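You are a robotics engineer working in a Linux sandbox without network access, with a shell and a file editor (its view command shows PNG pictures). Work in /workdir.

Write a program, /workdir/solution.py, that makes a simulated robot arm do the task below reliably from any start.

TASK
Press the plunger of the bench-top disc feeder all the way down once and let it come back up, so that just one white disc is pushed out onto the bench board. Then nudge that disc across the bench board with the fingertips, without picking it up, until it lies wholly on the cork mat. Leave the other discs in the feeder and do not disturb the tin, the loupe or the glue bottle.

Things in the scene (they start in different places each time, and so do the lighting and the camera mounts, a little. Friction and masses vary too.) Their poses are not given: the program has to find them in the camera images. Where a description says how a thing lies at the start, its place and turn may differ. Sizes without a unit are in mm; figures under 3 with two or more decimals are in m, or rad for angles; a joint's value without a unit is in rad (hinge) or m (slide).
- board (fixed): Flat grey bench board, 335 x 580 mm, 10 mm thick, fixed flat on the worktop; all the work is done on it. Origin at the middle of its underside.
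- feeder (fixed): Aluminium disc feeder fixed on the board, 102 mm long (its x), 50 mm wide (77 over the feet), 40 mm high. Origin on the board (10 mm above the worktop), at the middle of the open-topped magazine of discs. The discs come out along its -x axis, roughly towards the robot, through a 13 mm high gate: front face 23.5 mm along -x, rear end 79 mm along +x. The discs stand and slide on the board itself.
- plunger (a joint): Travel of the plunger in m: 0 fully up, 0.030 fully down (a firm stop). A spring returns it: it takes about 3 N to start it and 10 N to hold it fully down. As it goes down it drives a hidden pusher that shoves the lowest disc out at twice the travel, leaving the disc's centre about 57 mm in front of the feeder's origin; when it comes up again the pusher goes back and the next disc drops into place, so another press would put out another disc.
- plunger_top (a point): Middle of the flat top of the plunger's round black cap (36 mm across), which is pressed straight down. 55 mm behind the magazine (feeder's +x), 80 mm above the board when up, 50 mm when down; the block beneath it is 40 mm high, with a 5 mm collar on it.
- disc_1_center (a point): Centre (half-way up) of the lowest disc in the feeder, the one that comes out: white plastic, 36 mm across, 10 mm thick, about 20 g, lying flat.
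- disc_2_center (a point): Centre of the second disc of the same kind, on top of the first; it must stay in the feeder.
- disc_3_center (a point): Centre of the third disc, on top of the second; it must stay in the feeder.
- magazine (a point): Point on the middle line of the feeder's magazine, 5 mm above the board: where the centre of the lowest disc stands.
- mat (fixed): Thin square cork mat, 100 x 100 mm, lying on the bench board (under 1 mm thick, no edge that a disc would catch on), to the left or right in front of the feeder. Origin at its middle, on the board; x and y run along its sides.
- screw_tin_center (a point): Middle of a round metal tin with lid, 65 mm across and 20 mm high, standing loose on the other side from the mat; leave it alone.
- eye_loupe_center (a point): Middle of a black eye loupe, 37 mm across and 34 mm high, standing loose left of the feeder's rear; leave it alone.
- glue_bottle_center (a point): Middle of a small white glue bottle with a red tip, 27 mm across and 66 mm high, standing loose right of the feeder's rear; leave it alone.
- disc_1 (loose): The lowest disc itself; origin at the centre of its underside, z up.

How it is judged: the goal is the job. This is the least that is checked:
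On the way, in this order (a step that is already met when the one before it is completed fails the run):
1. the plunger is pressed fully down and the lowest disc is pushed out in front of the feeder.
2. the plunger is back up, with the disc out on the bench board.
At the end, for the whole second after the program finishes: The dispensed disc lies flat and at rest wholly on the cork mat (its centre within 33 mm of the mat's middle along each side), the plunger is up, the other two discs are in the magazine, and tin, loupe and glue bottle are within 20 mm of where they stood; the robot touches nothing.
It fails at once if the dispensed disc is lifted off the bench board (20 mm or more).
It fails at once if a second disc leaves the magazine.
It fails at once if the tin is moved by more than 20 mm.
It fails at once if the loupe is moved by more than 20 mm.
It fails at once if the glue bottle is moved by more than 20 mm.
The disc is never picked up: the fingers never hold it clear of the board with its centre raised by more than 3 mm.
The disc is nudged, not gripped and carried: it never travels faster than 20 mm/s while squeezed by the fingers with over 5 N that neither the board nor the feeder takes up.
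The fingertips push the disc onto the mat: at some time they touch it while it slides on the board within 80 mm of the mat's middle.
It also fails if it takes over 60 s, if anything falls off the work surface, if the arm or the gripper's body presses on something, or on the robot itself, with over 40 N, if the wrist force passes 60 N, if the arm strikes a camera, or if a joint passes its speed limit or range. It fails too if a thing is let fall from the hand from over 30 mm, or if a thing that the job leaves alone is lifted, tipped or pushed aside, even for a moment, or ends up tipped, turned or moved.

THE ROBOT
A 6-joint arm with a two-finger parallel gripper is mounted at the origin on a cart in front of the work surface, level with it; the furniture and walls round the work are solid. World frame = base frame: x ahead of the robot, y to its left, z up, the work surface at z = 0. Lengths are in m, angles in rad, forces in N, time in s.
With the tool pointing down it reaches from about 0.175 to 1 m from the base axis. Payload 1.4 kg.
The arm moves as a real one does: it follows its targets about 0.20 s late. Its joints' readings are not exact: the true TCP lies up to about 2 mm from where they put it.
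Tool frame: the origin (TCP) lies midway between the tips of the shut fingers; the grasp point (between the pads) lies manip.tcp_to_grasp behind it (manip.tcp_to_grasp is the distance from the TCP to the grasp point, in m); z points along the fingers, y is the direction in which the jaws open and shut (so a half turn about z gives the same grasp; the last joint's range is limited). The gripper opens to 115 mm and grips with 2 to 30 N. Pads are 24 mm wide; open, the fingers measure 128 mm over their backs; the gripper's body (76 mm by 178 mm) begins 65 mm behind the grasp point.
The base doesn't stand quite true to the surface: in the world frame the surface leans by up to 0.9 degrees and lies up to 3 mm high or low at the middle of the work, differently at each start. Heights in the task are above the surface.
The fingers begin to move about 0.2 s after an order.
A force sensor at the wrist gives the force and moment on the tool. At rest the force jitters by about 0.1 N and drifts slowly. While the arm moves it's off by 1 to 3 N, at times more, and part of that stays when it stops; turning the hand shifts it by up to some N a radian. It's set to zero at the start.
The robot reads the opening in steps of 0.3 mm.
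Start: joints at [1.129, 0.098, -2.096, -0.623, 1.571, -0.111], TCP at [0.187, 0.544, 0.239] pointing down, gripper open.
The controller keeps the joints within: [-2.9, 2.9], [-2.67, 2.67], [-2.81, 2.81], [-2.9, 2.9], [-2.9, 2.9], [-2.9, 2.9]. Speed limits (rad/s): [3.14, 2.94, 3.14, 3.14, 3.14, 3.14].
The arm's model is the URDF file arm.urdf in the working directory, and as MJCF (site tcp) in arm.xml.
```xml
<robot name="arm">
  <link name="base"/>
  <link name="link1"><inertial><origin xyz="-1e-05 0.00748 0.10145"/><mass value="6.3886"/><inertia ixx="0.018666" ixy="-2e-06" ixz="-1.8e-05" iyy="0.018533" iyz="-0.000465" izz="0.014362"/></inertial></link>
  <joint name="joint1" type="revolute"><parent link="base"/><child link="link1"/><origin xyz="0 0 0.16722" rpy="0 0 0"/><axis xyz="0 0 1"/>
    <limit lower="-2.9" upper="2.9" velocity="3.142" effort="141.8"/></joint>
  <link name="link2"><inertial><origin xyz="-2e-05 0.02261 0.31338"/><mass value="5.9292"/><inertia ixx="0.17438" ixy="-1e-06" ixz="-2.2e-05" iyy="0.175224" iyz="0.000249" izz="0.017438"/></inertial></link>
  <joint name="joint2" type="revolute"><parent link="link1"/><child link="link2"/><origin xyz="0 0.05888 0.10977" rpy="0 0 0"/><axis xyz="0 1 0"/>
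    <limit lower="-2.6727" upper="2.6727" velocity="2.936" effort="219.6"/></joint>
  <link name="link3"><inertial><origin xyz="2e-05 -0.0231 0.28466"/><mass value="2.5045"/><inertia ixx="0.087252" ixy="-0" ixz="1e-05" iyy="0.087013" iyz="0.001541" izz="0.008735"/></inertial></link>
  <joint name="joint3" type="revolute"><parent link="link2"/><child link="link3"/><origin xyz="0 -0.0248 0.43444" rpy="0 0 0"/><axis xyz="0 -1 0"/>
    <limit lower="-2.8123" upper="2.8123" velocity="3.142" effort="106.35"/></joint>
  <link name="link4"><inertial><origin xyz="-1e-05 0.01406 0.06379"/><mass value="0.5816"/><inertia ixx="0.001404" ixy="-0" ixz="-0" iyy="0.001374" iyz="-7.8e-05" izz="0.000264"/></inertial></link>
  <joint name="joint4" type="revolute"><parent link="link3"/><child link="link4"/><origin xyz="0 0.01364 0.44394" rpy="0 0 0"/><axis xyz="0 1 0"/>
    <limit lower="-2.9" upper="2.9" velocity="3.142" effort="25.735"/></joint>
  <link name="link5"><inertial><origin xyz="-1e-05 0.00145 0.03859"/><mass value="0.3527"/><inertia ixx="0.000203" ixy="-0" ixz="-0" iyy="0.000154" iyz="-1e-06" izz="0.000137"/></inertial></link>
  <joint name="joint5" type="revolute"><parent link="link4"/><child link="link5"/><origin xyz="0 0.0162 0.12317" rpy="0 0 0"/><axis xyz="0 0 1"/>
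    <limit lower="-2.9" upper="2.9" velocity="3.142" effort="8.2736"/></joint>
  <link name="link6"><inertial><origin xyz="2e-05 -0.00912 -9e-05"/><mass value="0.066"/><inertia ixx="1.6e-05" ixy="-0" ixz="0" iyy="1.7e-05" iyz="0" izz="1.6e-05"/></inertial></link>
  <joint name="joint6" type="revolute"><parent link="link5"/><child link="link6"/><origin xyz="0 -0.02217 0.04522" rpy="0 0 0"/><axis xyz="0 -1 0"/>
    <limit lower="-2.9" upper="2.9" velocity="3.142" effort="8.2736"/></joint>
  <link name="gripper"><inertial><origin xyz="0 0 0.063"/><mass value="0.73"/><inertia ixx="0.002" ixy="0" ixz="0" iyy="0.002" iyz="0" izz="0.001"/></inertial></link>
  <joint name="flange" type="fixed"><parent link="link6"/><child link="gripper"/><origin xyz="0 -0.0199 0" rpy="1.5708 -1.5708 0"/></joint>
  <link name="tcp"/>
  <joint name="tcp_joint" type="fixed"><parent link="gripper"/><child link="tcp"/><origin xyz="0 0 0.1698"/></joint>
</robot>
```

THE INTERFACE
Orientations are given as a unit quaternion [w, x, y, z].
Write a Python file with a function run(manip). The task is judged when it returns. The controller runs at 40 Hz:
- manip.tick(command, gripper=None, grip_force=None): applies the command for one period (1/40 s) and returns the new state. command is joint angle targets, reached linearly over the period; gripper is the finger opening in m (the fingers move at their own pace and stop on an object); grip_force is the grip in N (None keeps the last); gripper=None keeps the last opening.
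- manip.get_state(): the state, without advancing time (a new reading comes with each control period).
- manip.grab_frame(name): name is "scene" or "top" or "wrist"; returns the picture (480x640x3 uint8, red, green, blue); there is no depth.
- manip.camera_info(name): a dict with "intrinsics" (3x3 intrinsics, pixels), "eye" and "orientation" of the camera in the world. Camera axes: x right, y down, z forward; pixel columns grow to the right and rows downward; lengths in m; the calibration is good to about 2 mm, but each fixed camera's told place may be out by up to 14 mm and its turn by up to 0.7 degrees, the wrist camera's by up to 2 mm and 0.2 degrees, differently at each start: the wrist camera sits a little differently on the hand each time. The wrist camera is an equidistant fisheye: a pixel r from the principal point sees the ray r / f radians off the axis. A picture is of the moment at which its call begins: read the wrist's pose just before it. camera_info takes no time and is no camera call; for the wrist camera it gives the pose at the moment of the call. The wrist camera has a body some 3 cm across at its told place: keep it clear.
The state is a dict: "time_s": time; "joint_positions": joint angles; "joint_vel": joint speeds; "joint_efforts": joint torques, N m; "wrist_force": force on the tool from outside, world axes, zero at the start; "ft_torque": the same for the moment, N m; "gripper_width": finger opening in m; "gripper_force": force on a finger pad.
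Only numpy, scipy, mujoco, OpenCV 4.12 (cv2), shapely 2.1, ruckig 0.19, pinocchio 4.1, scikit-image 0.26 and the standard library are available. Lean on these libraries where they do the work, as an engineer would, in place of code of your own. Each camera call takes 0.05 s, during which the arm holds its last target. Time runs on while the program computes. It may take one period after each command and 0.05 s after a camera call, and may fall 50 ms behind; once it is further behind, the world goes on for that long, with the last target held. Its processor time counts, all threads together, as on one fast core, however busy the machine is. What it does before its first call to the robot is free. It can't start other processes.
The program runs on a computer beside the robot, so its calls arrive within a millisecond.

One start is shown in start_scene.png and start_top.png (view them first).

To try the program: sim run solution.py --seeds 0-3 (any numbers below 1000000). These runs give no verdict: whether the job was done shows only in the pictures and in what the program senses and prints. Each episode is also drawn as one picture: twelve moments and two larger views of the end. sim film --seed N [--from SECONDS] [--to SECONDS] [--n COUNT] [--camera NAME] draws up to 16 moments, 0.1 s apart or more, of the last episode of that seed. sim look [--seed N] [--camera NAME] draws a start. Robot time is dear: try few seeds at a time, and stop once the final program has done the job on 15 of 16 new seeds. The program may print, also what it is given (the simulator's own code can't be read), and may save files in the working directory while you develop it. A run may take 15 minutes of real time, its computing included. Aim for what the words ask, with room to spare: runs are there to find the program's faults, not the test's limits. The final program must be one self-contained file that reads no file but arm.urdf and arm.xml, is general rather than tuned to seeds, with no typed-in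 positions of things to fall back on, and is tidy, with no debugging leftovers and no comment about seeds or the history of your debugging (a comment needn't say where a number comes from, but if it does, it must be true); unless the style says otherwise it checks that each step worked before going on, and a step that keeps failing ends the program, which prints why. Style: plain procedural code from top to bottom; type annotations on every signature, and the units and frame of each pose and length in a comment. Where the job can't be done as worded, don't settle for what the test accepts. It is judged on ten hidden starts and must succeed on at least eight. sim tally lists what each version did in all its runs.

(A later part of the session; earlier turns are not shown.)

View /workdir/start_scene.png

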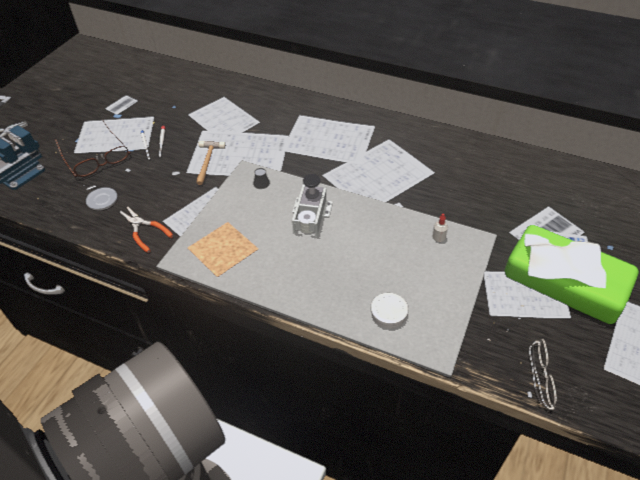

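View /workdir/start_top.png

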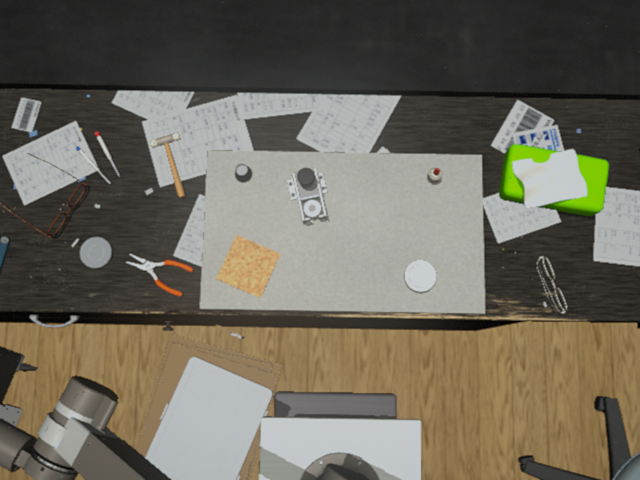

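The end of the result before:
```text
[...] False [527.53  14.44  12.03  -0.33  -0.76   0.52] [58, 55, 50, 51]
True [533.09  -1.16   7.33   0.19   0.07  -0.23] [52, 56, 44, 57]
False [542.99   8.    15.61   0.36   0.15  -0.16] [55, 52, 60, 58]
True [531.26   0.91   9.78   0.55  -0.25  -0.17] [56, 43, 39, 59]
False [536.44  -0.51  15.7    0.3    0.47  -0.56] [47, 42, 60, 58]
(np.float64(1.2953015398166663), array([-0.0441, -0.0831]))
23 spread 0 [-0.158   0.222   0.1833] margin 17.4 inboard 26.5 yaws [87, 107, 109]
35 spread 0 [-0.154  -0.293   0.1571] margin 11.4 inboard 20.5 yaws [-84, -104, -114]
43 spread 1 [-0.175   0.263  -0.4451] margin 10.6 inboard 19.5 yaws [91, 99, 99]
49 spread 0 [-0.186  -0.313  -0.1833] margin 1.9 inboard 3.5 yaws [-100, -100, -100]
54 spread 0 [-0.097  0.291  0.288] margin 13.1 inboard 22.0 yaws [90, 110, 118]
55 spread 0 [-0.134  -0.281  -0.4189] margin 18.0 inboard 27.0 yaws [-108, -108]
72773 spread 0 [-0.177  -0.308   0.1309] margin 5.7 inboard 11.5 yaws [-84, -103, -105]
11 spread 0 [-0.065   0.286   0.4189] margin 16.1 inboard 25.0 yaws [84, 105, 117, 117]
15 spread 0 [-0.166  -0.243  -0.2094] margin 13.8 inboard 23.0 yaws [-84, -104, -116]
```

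```bash
cd /workdir; sim run solution.py --seeds 103,104,228,229,234 | tee /tmp/o; cat > dev/ends.py <<'E'
import cv2,numpy as np
F=[l.split()[-1] for l in open('/tmp/o') if 'drawn' in l]
I=[]
for f in F:
    a=cv2.imread(f)[675:]; im=np.hstack([a[40:340,170:470],a[90:390,720:1100]]).copy(); cv2.putText(im,f.split('_')[-1][:-4],(5,25),0,.8,(0,255,255),2); I.append(im)
I+=[I[0]*0]*(len(I)%2)
cv2.imwrite('m.png',cv2.resize(np.vstack([np.hstack(I[i:i+2]) for i in range(0,len(I),2)]),None,fx=1.35,fy=1.35))
E
python dev/ends.py
```

View /workdir/m.png

```text
seed 103: ran (35.18 s, 0.8 s of it while the program computed)
  peaks (forces smoothed over 0.04 s; joint_speed as a share of its limit): {'wrist_N': 31.22, 'joint_speed': 0.39}
  printed:
    A disc is out and the plunger is back up.
    Done: the disc lies on the mat, its rim 5 mm inside the edge.
seed 104: ran (38.03 s, 0.9 s of it while the program computed)
  peaks (forces smoothed over 0.04 s; joint_speed as a share of its limit): {'wrist_N': 27.29, 'joint_speed': 0.5}
  printed:
    A disc is out and the plunger is back up.
    Done: the disc lies on the mat, its rim 31 mm inside the edge.
seed 228: ran (38.12 s, 0.82 s of it while the program computed)
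  peaks (forces smoothed over 0.04 s; joint_speed as a share of its limit): {'wrist_N': 26.2, 'joint_speed': 0.56}
  printed:
    A disc is out and the plunger is back up.
    Done: the disc lies on the mat, its rim 31 mm inside the edge.
seed 229: ran (39.18 s, 0.85 s of it while the program computed)
  peaks (forces smoothed over 0.04 s; joint_speed as a share of its limit): {'wrist_N': 30.4, 'joint_speed': 0.39}
  printed:
    A disc is out and the plunger is back up.
    Done: the disc lies on the mat, its rim 2 mm inside the edge.
seed 234: ran (37.66 s, 0.73 s of it while the program computed)
  peaks (forces smoothed over 0.04 s; joint_speed as a share of its limit): {'wrist_N': 27.37, 'joint_speed': 0.45}
  printed:
    A disc is out and the plunger is back up.
    Done: the disc lies on the mat, its rim 14 mm inside the edge.
seed 103 drawn, picture: /workdir/pics/film_26_103.png
seed 104 drawn, picture: /workdir/pics/film_26_104.png
seed 228 drawn, picture: /workdir/pics/film_26_228.png
seed 229 drawn, picture: /workdir/pics/film_26_229.png
seed 234 drawn, picture: /workdir/pics/film_26_234.png
5 run
```

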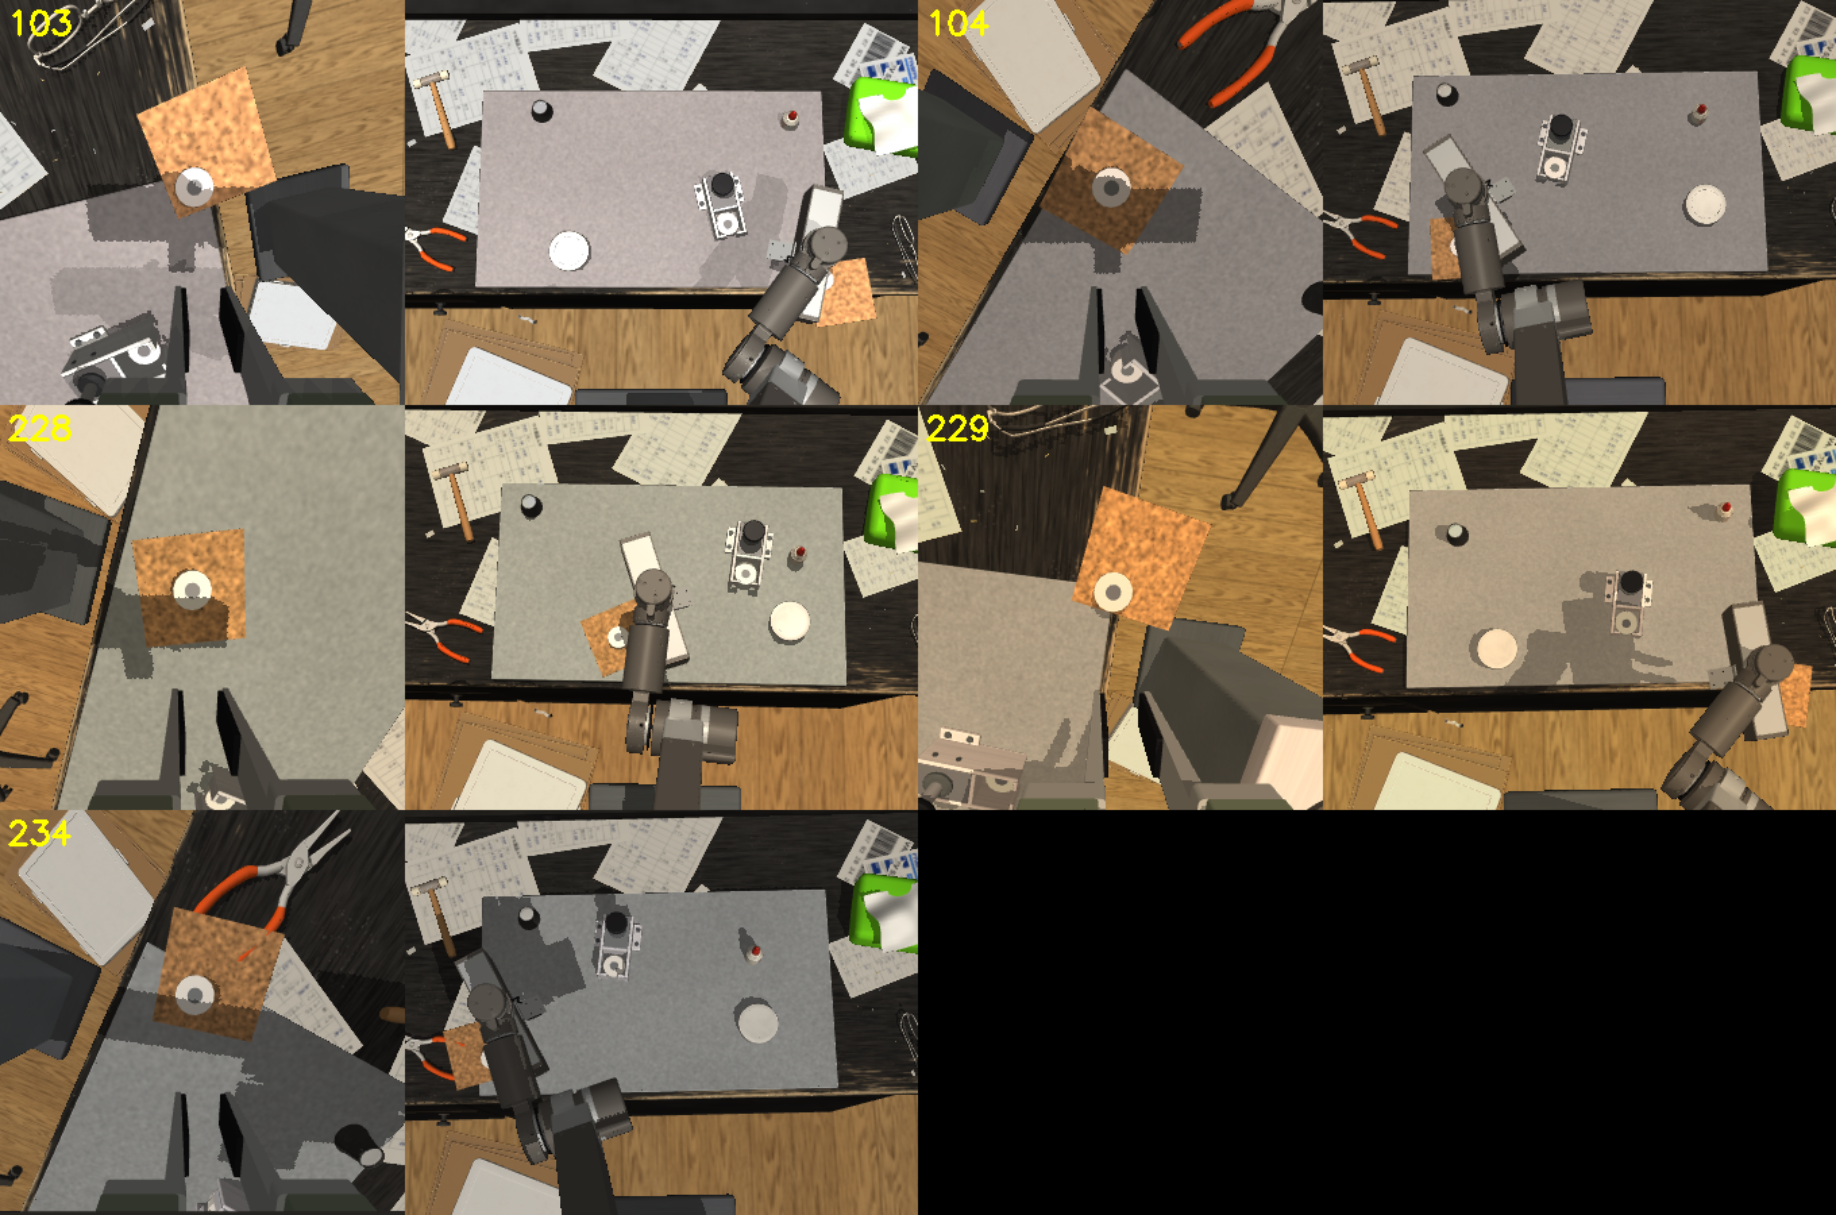

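```bash
cd /workdir; f=$(sim film --seed 228 --from 0 --to 38 --n 2 --camera top | awk '{print $NF}'); g=$(sim film --seed 228 --from 22 --to 29 --n 8 --camera scene | awk '{print $NF}'); python -c "
import cv2,numpy as np
a=cv2.imread('$f');b=cv2.imread('$g');print(a.shape,b.shape)
w=a.shape[1]//2 if a.shape[1]/a.shape[0]<3 else a.shape[1]//4
d=cv2.absdiff(a[:,:w],a[:,w:2*w]); t=np.hstack([a[:,:w],a[:,w:2*w],np.clip(d.astype(int)*4,0,255).astype('u1')]); t=cv2.resize(t,(1800,1800*t.shape[0]//t.shape[1])); b=cv2.resize(b,(1800,1800*b.shape[0]//b.shape[1])); cv2.imwrite('m.png',np.vstack([t,b]))"; sed -n '1,/^def tool_pose/p' solution.py
```

View /workdir/m.png

```text
(450, 1200, 3) (900, 1200, 3)
"""Dispense one disc from the feeder and nudge it onto the cork mat.

The top camera gives the layout relative to the bench board and the wrist camera gives the
board's pose relative to the arm. The shut fingers press the plunger to its stop. The fingers,
a little apart, then push the disc ahead of them in short legs, with a look after each leg.

Units: m, rad, s and N throughout. A pose is a 4x4 matrix. Frames:
  world   the robot's base frame.
  board   origin in the middle of the board's top face, x along the short side away from the
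          robot, z up. A "place" is (x, y, yaw) in this frame.
  tool    origin at the TCP, z along the fingers, y along the jaws, x towards the wrist camera.
  feeder  origin under the magazine's middle, x towards the plunger, z up.
"""
from typing import Any, NamedTuple

import cv2
import mujoco
import numpy as np
from scipy.optimize import least_squares
from scipy.spatial.transform import Rotation
from shapely import MultiPoint, Point, Polygon, unary_union

# The things (m; heights are above the board).
BOARD_HALF = np.array([0.1675, 0.290])      # half sizes, board x and y
BOARD_THICKNESS = 0.010
MAT_HALF = 0.050
DISC_RADIUS = 0.018
DISC_DOT_RADIUS = 0.007                     # the grey spot in the middle of a disc's face
DISC_HEIGHT = 0.010
STACK_HEIGHT = 0.030                        # top of the three discs in the magazine
CAP_RADIUS = 0.018
CAP_UP, CAP_DOWN = 0.080, 0.050             # height of the cap's top
CAP_X, OUTLET_X = 0.055, -0.057             # feeder x of the cap and of the dispensed disc
FEEDER_BODY = (-0.0235, 0.079, 0.025)       # feeder frame: least x, greatest x, half width
FEEDER_FEET = (0.030, 0.079, 0.0385)        # likewise
TIN_RADIUS, TIN_HEIGHT = 0.0325, 0.020
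LOUPE_RADIUS = 0.0185
BOTTLE_RADIUS, BOTTLE_TIP_HEIGHT = 0.0135, 0.058

# The hand (m, tool frame).
PUSH_OPENING = 0.022
FINGERS = (-0.012, 0.012, PUSH_OPENING / 2 + 0.011)   # outline up to the feeder's height
NEST = 0.012 + np.sqrt(DISC_RADIUS**2 - (PUSH_OPENING / 2)**2)   # x of a disc touching both tips
TIP_HALF_SPAN = PUSH_OPENING / 2 + 0.0065   # y of a fingertip's outer edge
STANDOFF = 0.005                            # gap to the disc when the fingers come down

# The motions.
PERIOD = 1 / 40                             # s
SURVEY_HEIGHT = 0.27                        # m, TCP above the board to see all of it
TRAVEL_HEIGHT = 0.110                       # m, TCP above the board, clear of everything on it
PUSH_HEIGHT = 0.0045                        # m, TCP above the board while pushing
PUSH_LEAN = np.radians(4)                   # rad, lifts the gripper's body clear of the cap
PUSH_SPEED = 0.045                          # m/s, mean over a leg
CREEP_SPEED = 0.004                         # m/s, when feeling for something hard
LONG_LEG, SHORT_LEG = 0.090, 0.035          # m, pushed between looks; short ones are detours
MAX_SLANT = np.radians(15)                  # rad, between the tool x axis and the disc's course
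MAX_TWIST = 2.7                             # rad, of the hand; within the last joint's range
CLEARANCE = 0.007                           # m, wanted between fingers or disc and other things
STOP_FORCE = 16.0                           # N, well above the spring's force when fully down
TOUCH_FORCE = 2.5                           # N
BUMP_FORCE = 12.0                           # N, ends a move that should meet nothing
TIME_LIMIT = 50.0                           # s, no new leg is begun after this
TRIES = 3

DOWN = Rotation.from_euler("x", np.pi)      # the tool pointing down, its x axis ahead
MODEL = mujoco.MjModel.from_xml_path("arm.xml")
DATA = mujoco.MjData(MODEL)
cv2.setNumThreads(1)


class StepFailed(Exception):
    """A step did not work; the message says why."""


class Arm(NamedTuple):
    manip: Any
    joints: np.ndarray       # the last joint targets (rad), updated in place


class View(NamedTuple):
    image: np.ndarray        # RGB
    intrinsics: np.ndarray   # 3x3, pixels
    pose: np.ndarray         # camera in the world (m)
    fisheye: bool


class Layout(NamedTuple):
    feeder: np.ndarray       # place (m, m, rad; board frame)
    mat: np.ndarray          # place (m, m, rad; board frame)
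    bystanders: Any          # shapely outlines of tin, loupe and bottle (m, board frame)
    base: np.ndarray         # xy of the robot's base (m, board frame)


# ---------------------------------------------------------------- geometry

def make_pose(position: Any, rotation: Rotation) -> np.ndarray:
    """Pose from a position (m) and a rotation, both given in the same parent frame."""
    pose = np.eye(4)
    pose[:3, :3], pose[:3, 3] = rotation.as_matrix(), position
    return pose


def flat_pose(x: float, y: float, z: float, yaw: float) -> np.ndarray:
    """Pose at (x, y, z) (m) turned by yaw (rad) about the parent frame's z."""
    return make_pose([x, y, z], Rotation.from_euler("z", yaw))


def heading(yaw: float) -> np.ndarray:
    """Unit 2-vector at the angle yaw (rad)."""
    return np.array([np.cos(yaw), np.sin(yaw)])


def bearing(vector: np.ndarray) -> float:
    """Angle (rad) of a vector in its frame's xy plane."""
    return float(np.arctan2(vector[1], vector[0]))


def wrap(angle: float) -> float:
    """The angle (rad) brought within half a turn of zero."""
    return (angle + np.pi) % (2 * np.pi) - np.pi


def turn(points: np.ndarray, yaw: float) -> np.ndarray:
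    """2-D points (m) turned by yaw (rad) about their frame's origin."""
    return points @ np.array([heading(yaw), heading(yaw + np.pi / 2)])


def corners(extent: tuple[float, float, float], xy: np.ndarray, yaw: float) -> np.ndarray:
    """Corners (m, board frame) of a rectangle (least x, greatest x, half width) put at xy, yaw."""
    low, high, half = extent
    return xy + turn(np.array([[low, -half], [high, -half], [high, half], [low, half]]), yaw)


# ---------------------------------------------------------------- vision

def take_view(manip: Any, name: str) -> View:
    """A picture with its camera's pose (m, world)."""
    info = manip.camera_info(name)
    pose = make_pose(info["eye"], Rotation.from_quat(np.roll(info["orientation"], -1)))
    return View(manip.grab_frame(name), np.asarray(info["intrinsics"]), pose, name == "wrist")


def sample(view: View, frame: np.ndarray, points: np.ndarray) -> np.ndarray:
    """Colours seen at an HxWx3 array of points (m) given in frame (a pose in the world)."""
    to_camera = np.linalg.inv(view.pose) @ frame
    x, y, z = np.moveaxis(points @ to_camera[:3, :3].T + to_camera[:3, 3], -1, 0)
    off_axis = np.hypot(x, y) + 1e-12
    scale = np.arctan2(off_axis, z) / off_axis if view.fisheye else 1 / z
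    k = view.intrinsics
    columns, rows = k[0, 0] * x * scale + k[0, 2], k[1, 1] * y * scale + k[1, 2]
    return cv2.remap(view.image.astype(np.float32), np.float32(columns), np.float32(rows),
                     cv2.INTER_LINEAR, borderMode=cv2.BORDER_REPLICATE)


def make_grid(centre: Any, half: Any, step: float) -> np.ndarray:
    """HxWx2 points (m, centre's frame) within +-half of centre; x runs down the rows."""
    nx, ny = np.round(np.broadcast_to(half, 2) / step).astype(int)
    return np.stack(np.mgrid[-nx:nx + 1, -ny:ny + 1], -1) * step + centre


def plan_view(view: View, frame: np.ndarray, grid: np.ndarray, height: float) -> np.ndarray:
    """The picture laid on the plane z = height (m) of frame (a pose in the world), at grid."""
    return sample(view, frame, np.dstack([grid, np.full(grid.shape[:2], height)]))


def correlate(image: np.ndarray, kernel: np.ndarray) -> np.ndarray:
    """Weighted sum of the image about every pixel."""
    return cv2.filter2D(np.float32(image), -1, np.float32(kernel), borderType=cv2.BORDER_CONSTANT)


def peak(score: np.ndarray, grid: np.ndarray) -> tuple[np.ndarray, float]:
    """The grid point (m, the grid's frame) with the highest score, and that score."""
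    best = np.unravel_index(np.argmax(score), score.shape)
    return grid[best], float(score[best])


def circle_score(picture: np.ndarray, radius: float, step: float) -> np.ndarray:
    """How well each pixel is the centre of a circle: +1 if light on dark, -1 if dark on light.

    radius and the pixel size step are in m. Edges count by their direction rather than their
    strength, so that a shadow across the circle matters little.
    """
    shade = cv2.GaussianBlur(np.log(picture.mean(-1) + 15), (0, 0), 0.0007 / step)
    slope = np.stack(np.gradient(shade, step), -1)            # per m
    slope /= np.hypot(np.linalg.norm(slope, axis=-1, keepdims=True), 15.0)
    offsets = make_grid(0.0, radius + 0.003, step)
    distance = np.linalg.norm(offsets, axis=-1) + 1e-9
    ring = np.exp(-0.5 * ((distance - radius) / 0.0008)**2)
    inward = -offsets * (ring / ring.sum() / distance)[..., None]
    return correlate(slope[..., 0], inward[..., 0]) + correlate(slope[..., 1], inward[..., 1])


def disc_score(picture: np.ndarray, step: float) -> np.ndarray:
    """Score, up to 1, for a white disc with its grey spot; step is the pixel size (m)."""
    return (0.6 * circle_score(picture, DISC_RADIUS, step)
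            - 0.4 * circle_score(picture, DISC_DOT_RADIUS, step))


def search_board(view: View) -> np.ndarray:
    """Rough pose of the board (m, world): the best light rectangle of its size within reach."""
    step = 0.004
    grid = make_grid([0.55, 0.0], [0.45, 0.65], step)         # m, the work area ahead
    nx, ny = np.round(BOARD_HALF / step).astype(int)
    best_score, best_pose = -np.inf, np.eye(4)
    for yaw in np.radians(np.arange(-12, 12.1, 1.5)):
        frame = flat_pose(0, 0, BOARD_THICKNESS, yaw)
        grey = cv2.GaussianBlur(plan_view(view, frame, grid, 0).mean(-1), (0, 0), 1)
        score = np.ones_like(grey)
        for axis, reach, window in ((0, nx, (2 * ny + 1, 1)), (1, ny, (1, 2 * nx + 1))):
            for side in (-1, 1):
                fall = np.clip(-side * np.gradient(grey, axis=axis), 0, 15)
                score *= np.roll(cv2.blur(fall, window), -side * reach, axis)
        inner = np.s_[nx:-nx, ny:-ny]
        xy, value = peak(score[inner], grid[inner])
        if value > best_score:
            best_score, best_pose = value, frame @ flat_pose(*xy, 0, 0)
    return best_pose


def fit_board(view: View, board: np.ndarray) -> np.ndarray:
    """Refine the board's pose (m, world) in all six freedoms on the edges of its top face."""
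    along = np.linspace(-0.96, 0.96, 60)[:, None]
    normals = np.repeat([[1, 0], [0, 1], [-1, 0], [0, -1]], len(along), 0)
    rim = (normals + np.tile(along, (4, 1)) * normals[:, ::-1]) * BOARD_HALF
    # Each pass: how far (m) to search across the edges, the misfit (m) beyond which a point
    # counts less, and how firmly (m/rad) the tilt is held.
    for reach, slack, hold_tilt in ((0.014, 0.004, 2.0), (0.010, 0.002, 0.1),
                                    (0.005, 0.001, 0.02), (0.004, 0.0005, 0.02)):
        across = np.arange(-reach, reach, 0.0002)
        probes = np.pad(rim[:, None] + across[:, None] * normals[:, None], ((0, 0), (0, 0), (0, 1)))
        grey = cv2.GaussianBlur(sample(view, board, probes).mean(-1), (21, 1), 3)
        # The worktop is darker than the board; where paper lies beside it, it gets lighter.
        fall = -np.gradient(grey, across, axis=1)             # grey levels per m
        contrast = np.where(fall.max(1, keepdims=True) > 5000, fall, -fall)
        strong = contrast.max(1) > 5000
        edges = probes[np.arange(len(rim)), contrast.argmax(1)][strong]
        eye = (np.linalg.inv(board) @ view.pose)[:3, 3]
        args = (eye, edges - eye, normals[strong], hold_tilt)
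        fit = least_squares(board_misfit, np.zeros(6), args=args, loss="cauchy", f_scale=slack)
        board = board @ make_pose(fit.x[:3], Rotation.from_rotvec(fit.x[3:]))
    on_edge = normals[strong][np.abs(fit.fun[:-2]) < 0.0015]
    counts = np.unique(on_edge, axis=0, return_counts=True)[1]
    if len(counts) < 4 or counts.min() < 8 or board[2, 2] < np.cos(np.radians(3)):
        raise StepFailed("the four edges of the board were not found")
    return board


def board_misfit(change: np.ndarray, eye: np.ndarray, rays: np.ndarray, normals: np.ndarray,
                 hold_tilt: float) -> np.ndarray:
    """Distances (m) by which rays miss the board's edges, then the tilt times hold_tilt (m/rad).

    change is a shift (m) and a rotation vector (rad); it, eye and rays are in the board frame.
    """
    rotation = Rotation.from_rotvec(change[3:]).as_matrix()
    eye, rays = (eye - change[:3]) @ rotation, rays @ rotation
    hits = eye[:2] - eye[2] * rays[:, :2] / rays[:, 2:]
    return np.r_[(hits * normals).sum(1) - np.abs(normals) @ BOARD_HALF, hold_tilt * change[3:5]]


def find_feeder(view: View, board: np.ndarray, grid: np.ndarray, step: float) -> np.ndarray:
    """Place of the feeder, from its cap and its top disc; grid and step in m, board frame."""
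    disc = disc_score(plan_view(view, board, grid, STACK_HEIGHT), step)
    cap = -circle_score(plan_view(view, board, grid, CAP_UP), CAP_RADIUS, step)
    best_score, best_place = 0.0, np.zeros(3)
    for yaw in np.radians(np.arange(-60, 60.1, 1)):
        down, right = CAP_X * heading(yaw) / step
        cap_behind = cv2.warpAffine(cap, np.array([[1, 0, -right], [0, 1, -down]]), cap.shape[::-1])
        xy, value = peak(np.clip(disc, 0, 1) * np.clip(cap_behind, 0, 1), grid)
        if value > best_score:
            best_score, best_place = value, np.r_[xy, yaw]
    if best_score < 0.12:
        raise StepFailed("the feeder was not found")
    return best_place


def warmth(picture: np.ndarray) -> np.ndarray:
    """Log of red over blue: high on cork, in light or in shadow."""
    return np.log((picture[..., 0] + 20) / (picture[..., 2] + 20))


def fit_mat(view: View, board: np.ndarray, near: np.ndarray, reach: float,
            yaws: np.ndarray) -> np.ndarray:
    """Place of the mat, with its middle within reach (m) of near and at one of the yaws (rad).

    near is in m in the board frame. The mat may overhang the board; what is seen beyond the
    board counts for less, as the floor has much the same colour as cork.
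    """
    step = 0.001
    grid = make_grid(near, reach + 1.6 * MAT_HALF, step)
    on_board = (np.abs(grid) < BOARD_HALF - 0.002).all(-1)
    colour = warmth(plan_view(view, board, grid, 0))
    grey, cork = np.percentile(cv2.blur(colour, (9, 9))[on_board], [20, 98])
    if cork - grey < 0.15:
        raise StepFailed("no cork was seen on the board")
    votes = np.clip(3 * ((colour - grey) / (cork - grey) - 0.47), -1, 1) * (0.5 + 0.5 * on_board)
    allowed = ((np.abs(grid - near) <= reach) & (np.abs(grid) < BOARD_HALF + MAT_HALF)).all(-1)
    offsets = make_grid(0.0, 1.45 * MAT_HALF, step)
    best_score, best_place = 0.0, np.zeros(3)
    for yaw in yaws:
        inside = np.clip((MAT_HALF - np.abs(turn(offsets, -yaw)).max(-1)) / step + 0.5, 0, 1)
        xy, value = peak(np.where(allowed, correlate(votes, inside / inside.sum()), -1), grid)
        if value > best_score:
            best_score, best_place = value, np.r_[xy, yaw]
    if best_score < 0.25:
        raise StepFailed("the mat was not found")
    return best_place


def find_layout(view: View, board: np.ndarray) -> Layout:
    """Everything on the board (a pose in the world, m), from the top picture."""
    step = 0.001
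    grid = make_grid(0.0, BOARD_HALF + 0.025, step)
    feeder = find_feeder(view, board, grid, step)
    cap = feeder[:2] + CAP_X * heading(feeder[2])
    free = (np.abs(grid) < BOARD_HALF).all(-1) & (np.linalg.norm(grid - cap, axis=-1) > 0.045)
    tin = np.abs(circle_score(plan_view(view, board, grid, TIN_HEIGHT), TIN_RADIUS, step))
    low = plan_view(view, board, grid, 0.005)
    contrast = cv2.morphologyEx(low.mean(-1), cv2.MORPH_GRADIENT, np.ones((25, 25)))
    loupe = -circle_score(low, LOUPE_RADIUS, step) * contrast * (grid[..., 1] > cap[1])
    tip = plan_view(view, board, grid, BOTTLE_TIP_HEIGHT) + 10
    bottle = cv2.blur(np.log(tip[..., 0] * tip[..., 2] / tip[..., 1]**2), (7, 7))
    found = ((tin, TIN_RADIUS), (loupe, LOUPE_RADIUS), (bottle, BOTTLE_RADIUS))
    outlines = [Point(peak(np.where(free, score, -np.inf), grid)[0]).buffer(radius + 0.003)
                for score, radius in found]
    colour = warmth(low)
    cork = cv2.blur(np.where(free, colour - np.median(colour[free]), 0), (61, 61))
    mat = fit_mat(view, board, peak(cork, grid)[0], 0.060, np.radians(np.arange(-45, 45, 1.5)))
    return Layout(feeder, mat, unary_union(outlines), np.linalg.inv(board)[:2, 3])


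def find_circle(view: View, board: np.ndarray, near: np.ndarray, reach: float,
                thing: str) -> np.ndarray | None:
    """Centre (m, board frame) of the loose "disc" or the raised "cap" within reach (m) of near."""
    step = 0.0005
    grid = make_grid(near, reach + 0.025, step)
    if thing == "disc":
        score = disc_score(plan_view(view, board, grid, DISC_HEIGHT), step)
    else:
        score = -circle_score(plan_view(view, board, grid, CAP_UP), CAP_RADIUS, step)
    xy, value = peak(np.where(np.linalg.norm(grid - near, axis=-1) < reach, score, -1), grid)
    return xy if value > 0.45 else None


# ---------------------------------------------------------------- motion

def tool_pose(joints: np.ndarray) -> np.ndarray:
```

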